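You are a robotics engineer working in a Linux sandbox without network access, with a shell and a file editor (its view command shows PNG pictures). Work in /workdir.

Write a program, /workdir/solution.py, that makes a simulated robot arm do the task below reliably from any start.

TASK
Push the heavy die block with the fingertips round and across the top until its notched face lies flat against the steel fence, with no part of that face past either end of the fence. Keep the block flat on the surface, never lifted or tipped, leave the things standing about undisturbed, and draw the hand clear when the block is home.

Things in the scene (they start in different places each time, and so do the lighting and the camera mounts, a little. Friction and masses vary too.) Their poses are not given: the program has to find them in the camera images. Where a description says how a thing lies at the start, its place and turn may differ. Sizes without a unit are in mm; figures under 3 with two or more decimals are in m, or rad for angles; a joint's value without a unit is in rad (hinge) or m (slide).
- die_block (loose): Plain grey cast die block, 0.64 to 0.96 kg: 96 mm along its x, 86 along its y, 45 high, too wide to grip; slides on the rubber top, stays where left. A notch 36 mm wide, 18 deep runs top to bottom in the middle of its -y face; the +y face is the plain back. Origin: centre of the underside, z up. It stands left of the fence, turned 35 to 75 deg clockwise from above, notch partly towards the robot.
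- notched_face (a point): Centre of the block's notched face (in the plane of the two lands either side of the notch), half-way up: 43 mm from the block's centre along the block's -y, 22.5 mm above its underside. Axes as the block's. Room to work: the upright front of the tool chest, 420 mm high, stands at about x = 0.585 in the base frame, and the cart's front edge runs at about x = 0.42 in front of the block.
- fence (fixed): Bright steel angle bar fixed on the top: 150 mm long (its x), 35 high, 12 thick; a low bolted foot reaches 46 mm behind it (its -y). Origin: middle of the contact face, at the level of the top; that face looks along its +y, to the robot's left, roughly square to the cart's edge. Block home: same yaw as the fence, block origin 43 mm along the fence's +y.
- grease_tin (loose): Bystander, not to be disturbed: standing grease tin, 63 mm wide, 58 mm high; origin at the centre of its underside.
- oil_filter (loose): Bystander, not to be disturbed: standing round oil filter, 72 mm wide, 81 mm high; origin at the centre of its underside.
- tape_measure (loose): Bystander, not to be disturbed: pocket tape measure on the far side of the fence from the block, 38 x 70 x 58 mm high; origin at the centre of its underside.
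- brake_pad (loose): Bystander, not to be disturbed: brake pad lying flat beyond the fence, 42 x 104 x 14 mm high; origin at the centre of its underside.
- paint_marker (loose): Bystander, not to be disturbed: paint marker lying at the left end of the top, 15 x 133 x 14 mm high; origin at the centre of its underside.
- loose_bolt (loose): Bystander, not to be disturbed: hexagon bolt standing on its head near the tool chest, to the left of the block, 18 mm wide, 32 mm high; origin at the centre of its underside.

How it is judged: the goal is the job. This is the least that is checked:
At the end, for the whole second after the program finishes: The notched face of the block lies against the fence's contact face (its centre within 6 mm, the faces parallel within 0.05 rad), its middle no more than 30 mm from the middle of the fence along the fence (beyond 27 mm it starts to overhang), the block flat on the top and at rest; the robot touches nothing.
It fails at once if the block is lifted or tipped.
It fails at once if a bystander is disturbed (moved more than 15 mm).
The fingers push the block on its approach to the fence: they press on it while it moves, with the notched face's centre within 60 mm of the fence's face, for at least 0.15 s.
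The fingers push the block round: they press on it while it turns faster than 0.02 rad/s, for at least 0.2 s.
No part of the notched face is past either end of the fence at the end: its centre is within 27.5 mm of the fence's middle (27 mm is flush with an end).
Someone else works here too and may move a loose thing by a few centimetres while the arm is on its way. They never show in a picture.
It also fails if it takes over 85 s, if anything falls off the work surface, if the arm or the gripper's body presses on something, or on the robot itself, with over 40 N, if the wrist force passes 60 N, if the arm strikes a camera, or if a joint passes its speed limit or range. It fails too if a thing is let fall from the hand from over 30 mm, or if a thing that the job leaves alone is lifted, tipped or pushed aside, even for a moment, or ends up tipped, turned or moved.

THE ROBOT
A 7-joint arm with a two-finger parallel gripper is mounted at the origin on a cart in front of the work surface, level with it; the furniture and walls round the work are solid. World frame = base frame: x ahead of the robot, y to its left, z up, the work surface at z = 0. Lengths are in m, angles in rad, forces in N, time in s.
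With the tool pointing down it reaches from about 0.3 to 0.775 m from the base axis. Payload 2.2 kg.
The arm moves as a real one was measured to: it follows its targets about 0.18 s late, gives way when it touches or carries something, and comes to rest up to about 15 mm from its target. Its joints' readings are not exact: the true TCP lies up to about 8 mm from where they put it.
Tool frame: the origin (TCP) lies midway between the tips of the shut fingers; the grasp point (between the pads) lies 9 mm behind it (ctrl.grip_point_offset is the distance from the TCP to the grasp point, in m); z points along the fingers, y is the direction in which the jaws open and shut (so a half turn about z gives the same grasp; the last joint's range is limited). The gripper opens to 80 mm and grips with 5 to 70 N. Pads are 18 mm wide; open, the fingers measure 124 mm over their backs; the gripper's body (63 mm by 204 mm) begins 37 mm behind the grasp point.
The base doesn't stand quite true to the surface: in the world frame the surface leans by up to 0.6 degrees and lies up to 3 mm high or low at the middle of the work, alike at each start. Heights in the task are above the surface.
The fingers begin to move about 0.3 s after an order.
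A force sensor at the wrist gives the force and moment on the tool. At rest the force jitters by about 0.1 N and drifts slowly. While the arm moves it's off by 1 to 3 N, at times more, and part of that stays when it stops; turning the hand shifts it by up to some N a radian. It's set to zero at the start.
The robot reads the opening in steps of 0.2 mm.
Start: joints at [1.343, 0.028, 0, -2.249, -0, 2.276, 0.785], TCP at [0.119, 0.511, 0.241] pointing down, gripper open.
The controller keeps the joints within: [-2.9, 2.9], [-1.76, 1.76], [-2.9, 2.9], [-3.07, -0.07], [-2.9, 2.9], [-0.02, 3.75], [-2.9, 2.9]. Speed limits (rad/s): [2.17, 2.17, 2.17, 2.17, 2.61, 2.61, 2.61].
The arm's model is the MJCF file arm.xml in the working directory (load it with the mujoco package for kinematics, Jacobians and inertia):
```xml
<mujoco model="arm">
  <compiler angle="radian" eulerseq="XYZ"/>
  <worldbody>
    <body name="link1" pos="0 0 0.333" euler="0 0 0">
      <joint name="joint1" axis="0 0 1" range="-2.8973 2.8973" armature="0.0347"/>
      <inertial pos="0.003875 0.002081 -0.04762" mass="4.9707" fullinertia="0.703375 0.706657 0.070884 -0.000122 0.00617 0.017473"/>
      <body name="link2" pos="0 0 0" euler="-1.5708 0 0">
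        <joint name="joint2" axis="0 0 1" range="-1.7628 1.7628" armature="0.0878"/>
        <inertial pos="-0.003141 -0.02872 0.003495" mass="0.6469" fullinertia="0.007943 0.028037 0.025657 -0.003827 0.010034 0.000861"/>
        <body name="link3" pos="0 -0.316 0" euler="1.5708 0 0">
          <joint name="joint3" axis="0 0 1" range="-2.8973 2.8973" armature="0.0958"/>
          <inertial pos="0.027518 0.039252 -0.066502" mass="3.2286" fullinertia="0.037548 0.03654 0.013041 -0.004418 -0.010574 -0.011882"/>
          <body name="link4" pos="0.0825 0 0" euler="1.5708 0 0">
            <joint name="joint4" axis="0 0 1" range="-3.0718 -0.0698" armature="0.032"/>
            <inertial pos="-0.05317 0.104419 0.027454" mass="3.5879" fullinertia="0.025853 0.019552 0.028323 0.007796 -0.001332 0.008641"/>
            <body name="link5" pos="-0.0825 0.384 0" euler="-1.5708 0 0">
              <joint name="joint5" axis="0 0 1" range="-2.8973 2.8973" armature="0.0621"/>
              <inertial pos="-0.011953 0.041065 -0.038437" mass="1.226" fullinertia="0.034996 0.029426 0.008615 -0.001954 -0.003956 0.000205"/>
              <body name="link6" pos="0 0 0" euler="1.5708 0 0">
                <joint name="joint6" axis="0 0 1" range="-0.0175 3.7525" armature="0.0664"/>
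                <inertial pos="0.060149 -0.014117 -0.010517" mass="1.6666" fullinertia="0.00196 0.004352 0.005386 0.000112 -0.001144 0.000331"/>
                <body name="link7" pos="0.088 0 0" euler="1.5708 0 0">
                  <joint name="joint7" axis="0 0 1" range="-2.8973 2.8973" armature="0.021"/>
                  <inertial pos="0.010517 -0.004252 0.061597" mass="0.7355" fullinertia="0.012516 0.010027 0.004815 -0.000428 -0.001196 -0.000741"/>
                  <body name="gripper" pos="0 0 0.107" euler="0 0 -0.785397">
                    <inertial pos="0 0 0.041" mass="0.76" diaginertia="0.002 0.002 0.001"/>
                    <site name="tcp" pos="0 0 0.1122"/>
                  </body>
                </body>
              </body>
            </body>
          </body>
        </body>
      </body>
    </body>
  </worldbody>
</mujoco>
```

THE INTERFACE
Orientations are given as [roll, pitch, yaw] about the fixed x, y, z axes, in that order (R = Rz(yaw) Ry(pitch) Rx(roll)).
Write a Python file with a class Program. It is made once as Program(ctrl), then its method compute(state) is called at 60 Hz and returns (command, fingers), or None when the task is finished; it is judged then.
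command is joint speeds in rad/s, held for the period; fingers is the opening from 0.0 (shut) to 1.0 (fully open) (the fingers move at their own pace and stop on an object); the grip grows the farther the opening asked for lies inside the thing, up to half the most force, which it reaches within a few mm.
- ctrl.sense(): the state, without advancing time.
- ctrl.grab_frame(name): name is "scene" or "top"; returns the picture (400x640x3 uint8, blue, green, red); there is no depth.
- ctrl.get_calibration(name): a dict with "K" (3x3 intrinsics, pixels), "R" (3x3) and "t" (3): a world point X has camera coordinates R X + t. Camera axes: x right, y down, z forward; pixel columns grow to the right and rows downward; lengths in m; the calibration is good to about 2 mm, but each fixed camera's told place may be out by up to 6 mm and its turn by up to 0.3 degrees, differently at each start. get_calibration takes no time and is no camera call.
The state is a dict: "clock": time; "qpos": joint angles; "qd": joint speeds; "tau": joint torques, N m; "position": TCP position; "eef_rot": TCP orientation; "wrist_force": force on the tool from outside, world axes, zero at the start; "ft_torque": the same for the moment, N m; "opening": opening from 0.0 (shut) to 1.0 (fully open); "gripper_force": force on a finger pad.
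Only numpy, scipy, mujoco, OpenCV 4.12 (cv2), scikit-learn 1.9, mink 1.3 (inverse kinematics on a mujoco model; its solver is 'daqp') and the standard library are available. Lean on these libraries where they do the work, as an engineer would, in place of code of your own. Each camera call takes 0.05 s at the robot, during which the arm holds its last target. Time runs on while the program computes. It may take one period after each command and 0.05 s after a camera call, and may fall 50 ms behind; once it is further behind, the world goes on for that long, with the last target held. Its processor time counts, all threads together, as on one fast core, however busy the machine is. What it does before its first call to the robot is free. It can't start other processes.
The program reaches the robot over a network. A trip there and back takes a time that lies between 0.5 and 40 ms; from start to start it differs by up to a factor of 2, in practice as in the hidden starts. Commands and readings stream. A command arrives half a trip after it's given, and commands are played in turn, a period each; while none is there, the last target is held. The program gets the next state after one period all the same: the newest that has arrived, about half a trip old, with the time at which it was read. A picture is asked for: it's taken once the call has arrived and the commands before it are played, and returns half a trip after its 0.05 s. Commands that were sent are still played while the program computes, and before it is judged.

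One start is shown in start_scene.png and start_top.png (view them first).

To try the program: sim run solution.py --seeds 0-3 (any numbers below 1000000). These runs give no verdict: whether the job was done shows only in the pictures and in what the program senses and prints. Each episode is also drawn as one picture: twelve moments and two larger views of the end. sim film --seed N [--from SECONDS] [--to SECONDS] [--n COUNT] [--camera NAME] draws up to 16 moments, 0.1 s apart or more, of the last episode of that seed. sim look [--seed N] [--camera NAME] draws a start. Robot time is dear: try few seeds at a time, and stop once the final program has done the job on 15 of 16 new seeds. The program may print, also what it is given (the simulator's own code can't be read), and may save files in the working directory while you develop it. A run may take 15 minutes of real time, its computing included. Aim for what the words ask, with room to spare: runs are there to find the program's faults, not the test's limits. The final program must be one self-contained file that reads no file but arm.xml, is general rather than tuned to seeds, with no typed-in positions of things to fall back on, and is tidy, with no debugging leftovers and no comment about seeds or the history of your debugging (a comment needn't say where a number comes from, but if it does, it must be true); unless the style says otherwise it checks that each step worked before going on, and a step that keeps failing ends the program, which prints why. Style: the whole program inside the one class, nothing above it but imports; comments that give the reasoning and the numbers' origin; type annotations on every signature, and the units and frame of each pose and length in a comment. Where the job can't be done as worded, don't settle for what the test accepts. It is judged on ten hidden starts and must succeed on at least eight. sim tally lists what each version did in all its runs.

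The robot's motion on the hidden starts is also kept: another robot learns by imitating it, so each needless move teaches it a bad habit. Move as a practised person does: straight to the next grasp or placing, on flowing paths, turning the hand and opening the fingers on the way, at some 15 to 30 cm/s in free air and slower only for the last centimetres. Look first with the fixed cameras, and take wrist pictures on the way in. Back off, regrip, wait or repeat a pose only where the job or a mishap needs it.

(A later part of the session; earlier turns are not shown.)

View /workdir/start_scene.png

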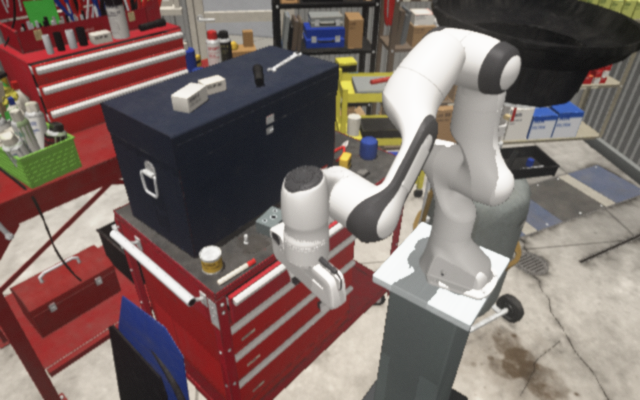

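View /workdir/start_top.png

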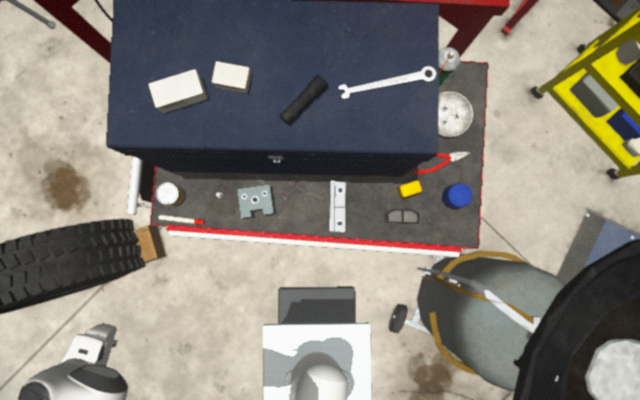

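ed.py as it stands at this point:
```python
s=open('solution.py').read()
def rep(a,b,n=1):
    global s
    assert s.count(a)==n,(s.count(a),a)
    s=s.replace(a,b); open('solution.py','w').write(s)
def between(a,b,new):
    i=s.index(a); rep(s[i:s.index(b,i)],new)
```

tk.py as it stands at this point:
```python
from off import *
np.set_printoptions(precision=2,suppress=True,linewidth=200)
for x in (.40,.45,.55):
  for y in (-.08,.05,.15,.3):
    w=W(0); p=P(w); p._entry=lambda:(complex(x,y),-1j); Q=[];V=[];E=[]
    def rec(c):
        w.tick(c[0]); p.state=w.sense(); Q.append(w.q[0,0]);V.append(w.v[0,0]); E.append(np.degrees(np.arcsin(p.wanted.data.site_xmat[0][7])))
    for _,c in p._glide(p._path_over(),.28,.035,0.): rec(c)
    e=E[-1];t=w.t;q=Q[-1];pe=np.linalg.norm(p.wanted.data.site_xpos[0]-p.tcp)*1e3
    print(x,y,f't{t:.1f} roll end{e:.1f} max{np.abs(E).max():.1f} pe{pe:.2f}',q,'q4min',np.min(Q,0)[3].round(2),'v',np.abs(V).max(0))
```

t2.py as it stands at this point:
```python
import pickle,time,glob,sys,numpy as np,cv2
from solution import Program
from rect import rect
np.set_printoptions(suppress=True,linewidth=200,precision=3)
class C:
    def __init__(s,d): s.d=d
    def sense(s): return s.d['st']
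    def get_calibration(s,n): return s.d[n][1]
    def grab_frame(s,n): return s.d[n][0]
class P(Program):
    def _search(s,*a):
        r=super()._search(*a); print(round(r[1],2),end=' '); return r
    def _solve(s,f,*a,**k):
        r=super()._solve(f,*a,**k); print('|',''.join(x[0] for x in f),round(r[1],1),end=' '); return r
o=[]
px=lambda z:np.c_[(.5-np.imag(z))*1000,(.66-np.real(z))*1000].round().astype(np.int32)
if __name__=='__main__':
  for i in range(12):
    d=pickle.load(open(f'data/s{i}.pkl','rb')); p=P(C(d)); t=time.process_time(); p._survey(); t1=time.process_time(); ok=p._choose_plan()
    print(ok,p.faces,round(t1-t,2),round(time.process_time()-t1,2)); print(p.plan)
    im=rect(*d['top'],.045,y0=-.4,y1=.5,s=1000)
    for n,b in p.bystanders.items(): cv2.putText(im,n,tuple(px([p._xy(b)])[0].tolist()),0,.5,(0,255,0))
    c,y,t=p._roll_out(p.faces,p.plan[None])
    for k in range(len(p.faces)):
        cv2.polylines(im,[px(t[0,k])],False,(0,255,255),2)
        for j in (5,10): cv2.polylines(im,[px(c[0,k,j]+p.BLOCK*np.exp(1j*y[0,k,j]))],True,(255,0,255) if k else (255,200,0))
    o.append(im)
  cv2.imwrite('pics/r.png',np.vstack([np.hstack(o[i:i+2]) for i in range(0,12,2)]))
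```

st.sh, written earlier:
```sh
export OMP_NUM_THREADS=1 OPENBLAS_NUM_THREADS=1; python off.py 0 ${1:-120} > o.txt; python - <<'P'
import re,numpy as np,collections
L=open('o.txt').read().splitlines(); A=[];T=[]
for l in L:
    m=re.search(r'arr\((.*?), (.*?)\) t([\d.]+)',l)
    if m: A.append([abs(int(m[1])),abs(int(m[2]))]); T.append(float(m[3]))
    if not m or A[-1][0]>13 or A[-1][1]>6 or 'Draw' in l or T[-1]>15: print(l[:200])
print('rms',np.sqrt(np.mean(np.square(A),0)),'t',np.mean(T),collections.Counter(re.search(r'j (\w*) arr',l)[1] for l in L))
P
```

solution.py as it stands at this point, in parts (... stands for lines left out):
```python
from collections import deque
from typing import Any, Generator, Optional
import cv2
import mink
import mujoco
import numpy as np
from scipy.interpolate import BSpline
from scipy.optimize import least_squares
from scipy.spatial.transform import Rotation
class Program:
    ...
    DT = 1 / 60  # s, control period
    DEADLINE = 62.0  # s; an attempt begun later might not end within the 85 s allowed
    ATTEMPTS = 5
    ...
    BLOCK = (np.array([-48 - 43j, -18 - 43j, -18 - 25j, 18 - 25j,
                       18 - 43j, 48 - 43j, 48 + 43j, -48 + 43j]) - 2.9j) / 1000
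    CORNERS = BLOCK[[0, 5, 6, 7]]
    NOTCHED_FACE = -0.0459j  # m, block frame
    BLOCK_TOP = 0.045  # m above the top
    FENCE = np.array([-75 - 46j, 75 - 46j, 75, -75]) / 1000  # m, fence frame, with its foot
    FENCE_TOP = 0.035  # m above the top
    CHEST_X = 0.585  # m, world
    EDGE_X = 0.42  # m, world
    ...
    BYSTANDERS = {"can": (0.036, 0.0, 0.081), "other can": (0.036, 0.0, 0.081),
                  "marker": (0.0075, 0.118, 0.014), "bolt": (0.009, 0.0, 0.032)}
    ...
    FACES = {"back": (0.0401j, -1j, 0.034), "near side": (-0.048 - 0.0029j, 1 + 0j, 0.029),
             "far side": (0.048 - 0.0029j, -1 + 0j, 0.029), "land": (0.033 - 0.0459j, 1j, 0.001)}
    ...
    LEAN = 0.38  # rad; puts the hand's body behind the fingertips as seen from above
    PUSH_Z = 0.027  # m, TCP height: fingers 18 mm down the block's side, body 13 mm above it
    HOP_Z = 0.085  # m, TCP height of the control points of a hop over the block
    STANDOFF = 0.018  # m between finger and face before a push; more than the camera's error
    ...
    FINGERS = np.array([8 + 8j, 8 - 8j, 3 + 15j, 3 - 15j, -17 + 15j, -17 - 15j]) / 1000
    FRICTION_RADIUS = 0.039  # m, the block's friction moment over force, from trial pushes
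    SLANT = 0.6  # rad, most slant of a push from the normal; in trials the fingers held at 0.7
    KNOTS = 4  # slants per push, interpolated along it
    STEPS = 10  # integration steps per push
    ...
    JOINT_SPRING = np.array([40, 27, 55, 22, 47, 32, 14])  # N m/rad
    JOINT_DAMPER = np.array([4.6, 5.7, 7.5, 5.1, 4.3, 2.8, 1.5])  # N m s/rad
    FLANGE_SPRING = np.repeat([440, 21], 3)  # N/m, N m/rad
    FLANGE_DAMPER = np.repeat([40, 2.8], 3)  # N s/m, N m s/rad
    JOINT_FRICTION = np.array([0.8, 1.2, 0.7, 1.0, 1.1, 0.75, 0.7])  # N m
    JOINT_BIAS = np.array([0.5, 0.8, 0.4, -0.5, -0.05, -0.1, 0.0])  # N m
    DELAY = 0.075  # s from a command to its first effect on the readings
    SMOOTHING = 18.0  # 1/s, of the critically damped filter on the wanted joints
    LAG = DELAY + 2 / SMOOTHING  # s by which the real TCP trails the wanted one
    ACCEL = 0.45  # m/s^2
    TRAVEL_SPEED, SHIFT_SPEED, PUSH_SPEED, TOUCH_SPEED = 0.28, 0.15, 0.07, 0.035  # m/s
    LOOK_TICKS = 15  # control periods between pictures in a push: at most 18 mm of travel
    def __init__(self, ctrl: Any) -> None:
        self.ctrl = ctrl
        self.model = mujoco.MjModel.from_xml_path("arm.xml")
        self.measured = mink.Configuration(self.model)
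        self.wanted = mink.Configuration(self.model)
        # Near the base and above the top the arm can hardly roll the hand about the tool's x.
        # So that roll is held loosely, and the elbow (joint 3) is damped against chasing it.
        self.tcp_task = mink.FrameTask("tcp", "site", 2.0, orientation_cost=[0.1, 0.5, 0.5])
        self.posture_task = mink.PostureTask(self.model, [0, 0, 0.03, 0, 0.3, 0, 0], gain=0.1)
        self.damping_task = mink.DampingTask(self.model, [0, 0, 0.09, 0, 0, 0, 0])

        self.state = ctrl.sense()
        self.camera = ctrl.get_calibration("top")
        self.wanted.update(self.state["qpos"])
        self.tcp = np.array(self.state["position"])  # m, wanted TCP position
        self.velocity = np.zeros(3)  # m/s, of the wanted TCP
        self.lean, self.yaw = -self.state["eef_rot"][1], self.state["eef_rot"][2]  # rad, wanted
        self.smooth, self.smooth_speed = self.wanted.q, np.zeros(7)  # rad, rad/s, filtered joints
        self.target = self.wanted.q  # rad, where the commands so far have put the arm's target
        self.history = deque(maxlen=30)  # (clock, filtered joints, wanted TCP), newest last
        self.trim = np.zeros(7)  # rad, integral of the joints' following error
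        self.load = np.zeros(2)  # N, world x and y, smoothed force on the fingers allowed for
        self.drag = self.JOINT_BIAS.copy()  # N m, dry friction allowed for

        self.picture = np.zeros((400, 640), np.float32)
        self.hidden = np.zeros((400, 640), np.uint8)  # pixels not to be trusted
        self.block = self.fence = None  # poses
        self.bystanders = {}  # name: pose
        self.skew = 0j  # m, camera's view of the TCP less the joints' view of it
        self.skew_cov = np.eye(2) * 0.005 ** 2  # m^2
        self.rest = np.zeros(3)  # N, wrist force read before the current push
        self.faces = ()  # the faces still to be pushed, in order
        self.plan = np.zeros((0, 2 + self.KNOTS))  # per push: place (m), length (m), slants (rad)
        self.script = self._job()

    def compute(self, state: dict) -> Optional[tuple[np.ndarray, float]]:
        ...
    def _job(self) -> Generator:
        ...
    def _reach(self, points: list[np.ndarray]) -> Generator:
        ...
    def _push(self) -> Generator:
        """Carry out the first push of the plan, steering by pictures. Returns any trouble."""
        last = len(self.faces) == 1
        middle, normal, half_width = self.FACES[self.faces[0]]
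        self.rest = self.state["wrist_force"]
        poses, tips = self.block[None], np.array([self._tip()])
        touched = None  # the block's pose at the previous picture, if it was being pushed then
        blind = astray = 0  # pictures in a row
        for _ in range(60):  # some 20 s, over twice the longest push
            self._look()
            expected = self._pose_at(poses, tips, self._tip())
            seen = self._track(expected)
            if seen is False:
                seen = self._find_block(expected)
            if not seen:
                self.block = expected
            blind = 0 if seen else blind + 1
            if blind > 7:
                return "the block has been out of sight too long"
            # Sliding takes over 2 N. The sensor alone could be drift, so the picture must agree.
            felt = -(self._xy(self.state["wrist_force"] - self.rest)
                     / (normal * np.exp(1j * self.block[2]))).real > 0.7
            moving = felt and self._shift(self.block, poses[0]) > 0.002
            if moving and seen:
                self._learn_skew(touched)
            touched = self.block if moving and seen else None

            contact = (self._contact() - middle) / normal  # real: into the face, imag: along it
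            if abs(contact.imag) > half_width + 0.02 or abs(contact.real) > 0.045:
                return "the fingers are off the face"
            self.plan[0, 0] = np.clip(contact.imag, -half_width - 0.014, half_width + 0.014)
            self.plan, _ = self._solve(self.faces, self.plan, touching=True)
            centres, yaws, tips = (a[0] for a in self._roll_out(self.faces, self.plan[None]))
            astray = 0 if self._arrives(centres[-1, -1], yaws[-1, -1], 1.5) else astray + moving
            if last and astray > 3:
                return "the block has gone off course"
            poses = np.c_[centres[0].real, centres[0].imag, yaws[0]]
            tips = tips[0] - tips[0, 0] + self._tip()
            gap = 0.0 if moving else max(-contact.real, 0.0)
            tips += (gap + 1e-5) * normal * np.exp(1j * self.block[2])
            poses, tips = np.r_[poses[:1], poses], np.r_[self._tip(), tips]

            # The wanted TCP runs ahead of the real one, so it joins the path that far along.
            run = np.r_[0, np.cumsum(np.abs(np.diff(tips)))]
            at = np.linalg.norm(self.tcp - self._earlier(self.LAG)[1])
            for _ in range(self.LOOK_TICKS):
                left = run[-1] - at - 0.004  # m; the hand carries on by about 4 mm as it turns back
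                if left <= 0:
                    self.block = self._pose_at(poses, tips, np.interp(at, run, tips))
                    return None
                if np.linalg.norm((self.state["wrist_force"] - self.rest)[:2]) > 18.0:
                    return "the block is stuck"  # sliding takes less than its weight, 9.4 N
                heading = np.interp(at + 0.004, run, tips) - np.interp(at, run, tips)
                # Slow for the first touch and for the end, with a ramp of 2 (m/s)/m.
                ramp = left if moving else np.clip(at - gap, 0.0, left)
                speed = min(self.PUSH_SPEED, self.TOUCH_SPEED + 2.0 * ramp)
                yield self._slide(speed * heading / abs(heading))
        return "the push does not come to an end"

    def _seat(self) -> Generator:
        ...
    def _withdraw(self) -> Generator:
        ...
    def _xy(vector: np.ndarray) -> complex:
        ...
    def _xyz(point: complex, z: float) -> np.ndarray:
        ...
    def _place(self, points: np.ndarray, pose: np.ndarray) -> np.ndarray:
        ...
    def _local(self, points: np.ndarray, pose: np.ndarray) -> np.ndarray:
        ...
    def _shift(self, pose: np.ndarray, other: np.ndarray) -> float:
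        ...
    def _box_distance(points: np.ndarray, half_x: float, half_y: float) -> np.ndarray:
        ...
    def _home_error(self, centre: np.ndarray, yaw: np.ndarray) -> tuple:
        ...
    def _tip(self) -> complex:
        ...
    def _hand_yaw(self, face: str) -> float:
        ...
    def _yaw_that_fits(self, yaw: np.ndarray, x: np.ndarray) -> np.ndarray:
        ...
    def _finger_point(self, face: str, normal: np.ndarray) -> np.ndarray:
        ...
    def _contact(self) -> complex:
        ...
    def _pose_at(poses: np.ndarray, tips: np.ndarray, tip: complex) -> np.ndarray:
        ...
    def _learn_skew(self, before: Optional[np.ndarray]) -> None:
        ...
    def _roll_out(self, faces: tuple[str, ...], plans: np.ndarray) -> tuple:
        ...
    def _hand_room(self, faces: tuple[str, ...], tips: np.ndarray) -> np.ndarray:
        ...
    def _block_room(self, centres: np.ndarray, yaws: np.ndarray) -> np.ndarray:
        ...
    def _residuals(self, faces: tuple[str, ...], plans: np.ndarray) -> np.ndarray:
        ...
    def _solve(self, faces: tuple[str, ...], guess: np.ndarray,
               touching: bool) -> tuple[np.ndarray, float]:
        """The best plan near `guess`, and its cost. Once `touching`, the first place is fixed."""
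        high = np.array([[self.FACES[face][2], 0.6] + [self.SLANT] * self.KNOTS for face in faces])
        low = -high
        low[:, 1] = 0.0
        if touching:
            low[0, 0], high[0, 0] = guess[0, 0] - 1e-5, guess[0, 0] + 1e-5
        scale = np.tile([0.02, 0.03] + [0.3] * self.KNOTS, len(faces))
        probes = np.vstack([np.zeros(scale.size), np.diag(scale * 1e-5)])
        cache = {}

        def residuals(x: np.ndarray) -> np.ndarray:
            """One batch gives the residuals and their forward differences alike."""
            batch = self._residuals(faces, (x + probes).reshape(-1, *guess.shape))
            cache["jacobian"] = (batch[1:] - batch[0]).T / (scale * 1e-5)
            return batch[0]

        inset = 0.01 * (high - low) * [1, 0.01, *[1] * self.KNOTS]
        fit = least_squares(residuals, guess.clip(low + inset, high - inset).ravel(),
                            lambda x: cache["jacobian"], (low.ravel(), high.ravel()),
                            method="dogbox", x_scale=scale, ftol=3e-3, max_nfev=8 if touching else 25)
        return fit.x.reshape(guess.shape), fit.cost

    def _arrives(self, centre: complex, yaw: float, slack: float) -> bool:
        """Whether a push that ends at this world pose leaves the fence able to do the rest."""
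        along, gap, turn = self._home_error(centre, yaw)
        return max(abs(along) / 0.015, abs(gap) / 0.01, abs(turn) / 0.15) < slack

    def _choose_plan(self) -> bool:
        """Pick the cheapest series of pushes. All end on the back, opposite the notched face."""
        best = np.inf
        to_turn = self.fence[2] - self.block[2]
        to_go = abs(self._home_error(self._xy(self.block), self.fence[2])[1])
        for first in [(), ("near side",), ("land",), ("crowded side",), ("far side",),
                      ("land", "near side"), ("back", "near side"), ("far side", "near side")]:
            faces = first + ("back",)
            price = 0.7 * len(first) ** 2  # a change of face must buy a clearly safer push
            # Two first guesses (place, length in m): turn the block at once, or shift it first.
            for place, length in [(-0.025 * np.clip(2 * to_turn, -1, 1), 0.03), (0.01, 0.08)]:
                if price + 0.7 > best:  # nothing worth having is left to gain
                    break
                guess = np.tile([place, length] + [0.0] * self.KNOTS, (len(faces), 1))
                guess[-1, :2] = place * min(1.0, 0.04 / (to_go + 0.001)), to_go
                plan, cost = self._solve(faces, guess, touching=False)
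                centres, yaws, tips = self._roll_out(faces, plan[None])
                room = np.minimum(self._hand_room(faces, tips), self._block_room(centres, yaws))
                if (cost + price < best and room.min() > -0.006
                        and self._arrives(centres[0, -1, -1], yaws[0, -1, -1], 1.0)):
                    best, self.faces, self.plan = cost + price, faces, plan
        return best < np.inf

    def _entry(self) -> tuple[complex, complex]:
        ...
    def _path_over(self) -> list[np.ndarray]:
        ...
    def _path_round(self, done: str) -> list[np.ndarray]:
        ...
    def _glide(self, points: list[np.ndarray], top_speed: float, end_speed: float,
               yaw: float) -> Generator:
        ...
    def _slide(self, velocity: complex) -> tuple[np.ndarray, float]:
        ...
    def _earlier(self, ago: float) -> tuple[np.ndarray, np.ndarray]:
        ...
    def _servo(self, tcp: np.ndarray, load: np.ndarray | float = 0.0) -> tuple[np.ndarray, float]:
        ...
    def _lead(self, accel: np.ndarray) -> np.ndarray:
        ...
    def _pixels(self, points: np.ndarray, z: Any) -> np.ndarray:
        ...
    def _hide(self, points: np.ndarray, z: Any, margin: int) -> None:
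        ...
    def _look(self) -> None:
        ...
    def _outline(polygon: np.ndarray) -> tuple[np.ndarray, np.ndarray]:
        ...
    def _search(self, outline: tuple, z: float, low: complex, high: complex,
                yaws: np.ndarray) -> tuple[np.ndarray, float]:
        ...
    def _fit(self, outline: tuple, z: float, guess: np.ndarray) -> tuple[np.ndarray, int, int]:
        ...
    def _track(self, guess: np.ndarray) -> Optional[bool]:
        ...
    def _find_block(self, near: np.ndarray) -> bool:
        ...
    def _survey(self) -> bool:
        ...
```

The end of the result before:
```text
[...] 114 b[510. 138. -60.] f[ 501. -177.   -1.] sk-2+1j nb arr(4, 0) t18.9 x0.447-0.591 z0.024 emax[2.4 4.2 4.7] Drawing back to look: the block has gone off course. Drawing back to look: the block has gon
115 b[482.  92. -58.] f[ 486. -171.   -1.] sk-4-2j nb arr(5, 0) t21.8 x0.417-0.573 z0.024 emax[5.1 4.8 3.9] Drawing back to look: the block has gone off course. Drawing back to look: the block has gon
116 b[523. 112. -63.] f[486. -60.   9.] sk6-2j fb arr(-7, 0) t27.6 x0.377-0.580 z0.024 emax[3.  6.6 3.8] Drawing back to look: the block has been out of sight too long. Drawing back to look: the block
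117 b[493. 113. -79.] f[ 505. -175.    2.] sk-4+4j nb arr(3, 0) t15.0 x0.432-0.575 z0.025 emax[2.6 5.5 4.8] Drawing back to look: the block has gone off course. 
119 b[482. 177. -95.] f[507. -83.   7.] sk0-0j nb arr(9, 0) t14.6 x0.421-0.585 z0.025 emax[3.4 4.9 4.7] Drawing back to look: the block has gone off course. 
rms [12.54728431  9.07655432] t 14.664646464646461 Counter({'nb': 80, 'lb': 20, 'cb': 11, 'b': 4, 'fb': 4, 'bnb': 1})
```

```bash
cd /workdir; python - <<'E'
from ed import *
between("        if touching:\n            low[0, 0]","    def _arrives",'''        scale = np.tile([0.02, 0.03] + [0.3] * self.KNOTS, len(faces))
        start = guess.ravel().clip(low.ravel() + 0.05 * scale, high.ravel() - 0.04 * scale)
        free = slice(int(touching), None)
        probes = np.vstack([np.zeros(scale.size), np.diag(scale * 1e-5)[free]])
        cache = {}

        def whole(x: np.ndarray) -> np.ndarray:
            return np.r_[guess[0, :int(touching)], x]

        def residuals(x: np.ndarray) -> np.ndarray:
            """One batch gives the residuals and their forward differences alike."""
            batch = self._residuals(faces, (whole(x) + probes).reshape(-1, *guess.shape))
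            cache["jacobian"] = (batch[1:] - batch[0]).T / (scale[free] * 1e-5)
            return batch[0]

        fit = least_squares(residuals, start[free], lambda x: cache["jacobian"],
                            (low.ravel()[free], high.ravel()[free]), x_scale=scale[free],
                            ftol=3e-3, max_nfev=10 if touching else 25)
        return whole(fit.x).reshape(guess.shape), fit.cost

''')
between("        for first in [()","            # Two first guesses",'''        # What may come before it, and the price of that: a change of face must buy a clearly
        # safer push, the more so the longer the way round.
        for first, price in [((), 0.0), (("near side",), 0.8), (("crowded side",), 2.5),
                             (("land",), 2.5), (("far side",), 6.0), (("land", "near side"), 6.0),
                             (("back", "near side"), 6.0), (("far side", "near side"), 9.0)]:
            faces = first + ("back",)
''')
rep('''            if last and astray > 3:
                return "the block has gone off course"
''','''            if astray > 3:
                return "the block has gone off course"
            if self._hand_room(self.faces[:1], np.array([self._tip()])).min() < -0.012:
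                return "the hand has used up its room"
''')
rep("        last = len(self.faces) == 1\n","")
rep("[0, 0, 0.09, 0, 0, 0, 0]","[0, 0, 0.14, 0, 0, 0, 0]")
E
export OMP_NUM_THREADS=1 OPENBLAS_NUM_THREADS=1; python tk.py|sed -n '3,4p;7,8p'; bash st.sh | tail -20; python t2.py | grep -v '^ *\[' | head -3
```

```text
0.4 0.15 t2.7 roll end-2.2 max7.2 pe0.12 [ 0.63  0.41 -0.22 -2.78  0.02  3.55  1.18] q4min -2.89 v [0.84 0.77 0.69 0.56 0.09 0.75 0.35]
0.4 0.3 t2.3 roll end0.3 max11.3 pe0.03 [ 1.35  0.54 -0.59 -2.53  0.01  3.25  1.64] q4min -2.67 v [1.44 0.9  1.24 0.48 0.14 0.99 0.69]
0.45 0.15 t2.8 roll end-0.8 max6.2 pe0.04 [ 0.65  0.45 -0.27 -2.65  0.01  3.44  1.18] q4min -2.79 v [0.73 0.68 0.58 0.53 0.07 0.69 0.29]
0.45 0.3 t2.4 roll end0.3 max8.9 pe0.02 [ 1.2   0.57 -0.52 -2.41  0.    3.18  1.56] q4min -2.58 v [1.06 0.74 1.08 0.38 0.09 0.83 0.59]
9 b[514. 166. -45.] f[ 505. -154.    2.] sk-9+6j b arr(21, 1) t9.6 x0.441-0.599 z0.025 emax[4.9 4.1 3.5] 
61 b[510.  93. -40.] f[492. -76.   4.] sk-3+13j b arr(17, -15) t6.6 x0.437-0.578 z0.024 emax[4.3 3.1 2.9] 
69 b[512. 104. -50.] f[ 497. -116.    8.] sk2-2j b arr(-11, 0) t11.7 x0.399-0.573 z0.025 emax[3.1 4.4 4.2] Drawing back to look: the block has gone off course. 
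116 b[523. 112. -63.] f[486. -60.   9.] sk6-2j nb arr(-17, 0) t9.5 x0.408-0.596 z0.025 emax[4.  4.7 3.2] 
rms [4.2797975 1.393437 ] t 10.130833333333333 Counter({'nb': 103, 'cb': 9, 'b': 7, 'lb': 1})
0.81 0.81 0.78 0.38 0.72 0.75 | b 1047.8 | b 1051.4 | nb 49.5 | nb 49.5 | cb 100.4 | cb 37.2 | lb 1047.5 | lb 620.3 | fb 134.2 | fb 122.2 | lnb 330.0 | lnb 511.3 | bnb 1030.0 | bnb 152.0 | fnb 44.5 | fnb 23.2 False () 0.33 0.44
Traceback (most recent call last):
  File "/workdir/t2.py", line 23, in <module>
    c,y,t=p._roll_out(p.faces,p.plan[None])
    ^^^^^
ValueError: not enough values to unpack (expected 3, got 0)
```

```bash
cd /workdir; cat > t3.py <<'E'
from t2 import *
d=pickle.load(open('data/s0.pkl','rb')); p=P(C(d)); p._survey(); print(p.block,p.bystanders)
for f in ('near side','crowded side'):
  for g in ([.01,.08,0,0,0,0],[.02,.08,-.5,-.5,-.5,-.5],[0,.05,-.5,-.5,-.5,-.5]):
    F=(f,'back'); pl,c=p._solve(F,np.array([g,[-.015,.15,0,0,0,0]]),touching=False); c,y,t=p._roll_out(F,pl[None]); print(); print(pl); print(y[0,0,-1],p._hand_room(F,t)[0,:,:3].ravel()*1e3,p._block_room(c,y)[0].min(1)*1e3)
E
python t3.py
```

```text
0.81 0.81 0.78 0.38 0.72 0.75 [ 0.519  0.23  -1.049] {'can': array([0.543, 0.373, 0.   ]), 'marker': array([0.468, 0.381, 1.571]), 'bolt': array([0.57 , 0.308, 0.   ])}
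| nb 49.4 
[[ 0.005  0.079 -0.566 -0.456 -0.6   -0.6  ]
 [ 0.01   0.163 -0.376 -0.266 -0.229 -0.279]]
-0.04358889601364492 [-10.13   -5.525  -2.323  -2.143   5.87   11.321] [-10.03 -10.03]
| nb 49.4 
[[ 0.005  0.079 -0.552 -0.481 -0.6   -0.6  ]
 [ 0.011  0.163 -0.354 -0.227 -0.239 -0.284]]
-0.027783460469352872 [-10.06   -5.562  -2.258  -2.071   4.675   9.338] [-9.89 -9.89]
| nb 49.4 
[[ 0.005  0.079 -0.583 -0.444 -0.6   -0.6  ]
 [ 0.01   0.163 -0.373 -0.201 -0.227 -0.279]]
-0.04803282134362541 [-10.177  -5.382  -2.147  -2.227   5.571  10.339] [-10.136 -10.136]
| cb 30.2 
[[ 0.013  0.058 -0.256 -0.303 -0.352 -0.358]
 [-0.017  0.179 -0.108 -0.025  0.1    0.184]]
-0.9036908243190456 [14.92  16.583 18.291 -3.032  4.23  18.214] [-0.994 -0.994]
| cb 6.7 
[[ 0.016  0.071 -0.501 -0.507 -0.515 -0.511]
 [-0.013  0.159  0.002  0.004  0.025  0.036]]
-0.689566885348661 [11.066 16.474 21.206  6.473 19.887 33.609] [-1.567 -1.567]
| cb 20.0 
[[ 0.007  0.068 -0.284 -0.27  -0.507 -0.514]
 [-0.009  0.165  0.054 -0.002 -0.053 -0.073]]
-0.5872363094731122 [20.044 23.287 25.879  0.098 11.135 21.557] [-8.105 -8.105]
```

```bash
cd /workdir; python - <<'E'
from ed import *
between("            # Two first guesses","                plan, cost = self._solve",'''            # Two first guesses (place in m, length in m, slant in rad): turn the block at once,
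            # or first crab it along the strip.
            turning = (-0.025 * np.clip(2 * to_turn, -1, 1), 0.03, 0.0)
            for place, length, slant in [turning, (0.02, 0.08, -0.5)][:len(faces)]:
                if price + 1.0 * (slant != 0) > best:  # nothing worth having is left to gain
                    break
                guess = np.tile([place, length] + [slant] * self.KNOTS, (len(faces), 1))
                guess[-1] = [turning[0] * 0.04 / max(to_go, 0.04), to_go] + [0.0] * self.KNOTS
''')
rep('(("near side",), 0.8)','(("near side",), 0.4)')
rep("ftol=3e-3, max_nfev=10 if touching else 25","ftol=1e-3, max_nfev=10 if touching else 25")
E
export OMP_NUM_THREADS=1 OPENBLAS_NUM_THREADS=1;  python t2.py | grep -v '^ *\['; bash st.sh | tail -20
```

```text
0.81 0.81 0.78 0.38 0.72 0.75 | b 1038.6 | nb 49.5 | nb 49.4 | cb 54.1 | cb 17.8 | lb 1038.4 | lb 621.8 | fb 133.9 | fb 119.3 | lnb 338.3 | lnb 85.1 | bnb 1059.1 | bnb 151.9 | fnb 44.3 | fnb 263.8 True ('crowded side', 'back') 0.22 0.42
0.82 0.77 0.79 0.39 0.77 0.71 | b 29.2 | nb 2.5 | nb 2.5 | cb 2.6 | lb 29.3 True ('near side', 'back') 0.21 0.08
0.82 0.8 0.72 0.38 0.73 0.79 | b 586.3 | nb 90.7 | nb 90.7 | cb 59.7 | cb 59.7 | lb 1.6 | lb 1.6 True ('land', 'back') 0.22 0.1
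0.83 0.73 0.73 0.38 0.66 0.76 | b 2465.2 | nb 1.3 | nb 1.3 True ('near side', 'back') 0.22 0.05
0.79 0.78 0.75 0.37 0.74 0.75 | b 52.5 | nb 0.7 True ('near side', 'back') 0.31 0.03
0.8 0.75 0.75 0.36 0.76 0.69 | b 105.0 | nb 0.9 True ('near side', 'back') 0.24 0.03
0.81 0.8 0.79 0.42 0.71 0.74 | b 13.9 | nb 1.7 | nb 1.7 True ('near side', 'back') 0.24 0.05
0.82 0.79 0.8 0.42 0.8 0.76 | b 6.2 | nb 1.1 | nb 1.1 True ('near side', 'back') 0.24 0.04
0.82 0.8 0.75 0.39 0.69 0.75 | b 11.5 | nb 0.6 True ('near side', 'back') 0.24 0.02
0.81 0.74 0.76 0.38 0.74 0.7 | b 5.6 | nb 1.3 | nb 1.3 True ('near side', 'back') 0.25 0.04
0.81 0.8 0.66 0.35 0.8 0.77 | b 4.9 | nb 1.3 | nb 1.3 True ('near side', 'back') 0.34 0.05
0.84 0.75 0.75 0.4 0.82 0.77 | b 16.8 | nb 1.6 | nb 1.6 True ('near side', 'back') 0.24 0.04
61 b[510.  93. -40.] f[492. -76.   4.] sk-3+13j b arr(17, -14) t6.6 x0.437-0.578 z0.024 emax[4.3 3.1 2.9] 
69 b[512. 104. -50.] f[ 497. -116.    8.] sk2-2j b arr(-1, 0) t14.6 x0.401-0.573 z0.024 emax[5.7 4.4 4.2] Drawing back to look: the block has gone off course. 
116 b[523. 112. -63.] f[486. -60.   9.] sk6-2j nb arr(-17, 0) t9.5 x0.408-0.596 z0.025 emax[4.  4.7 3.2] 
rms [3.54259792 1.30064087] t 10.2325 Counter({'nb': 109, 'cb': 8, 'b': 2, 'lb': 1})
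```

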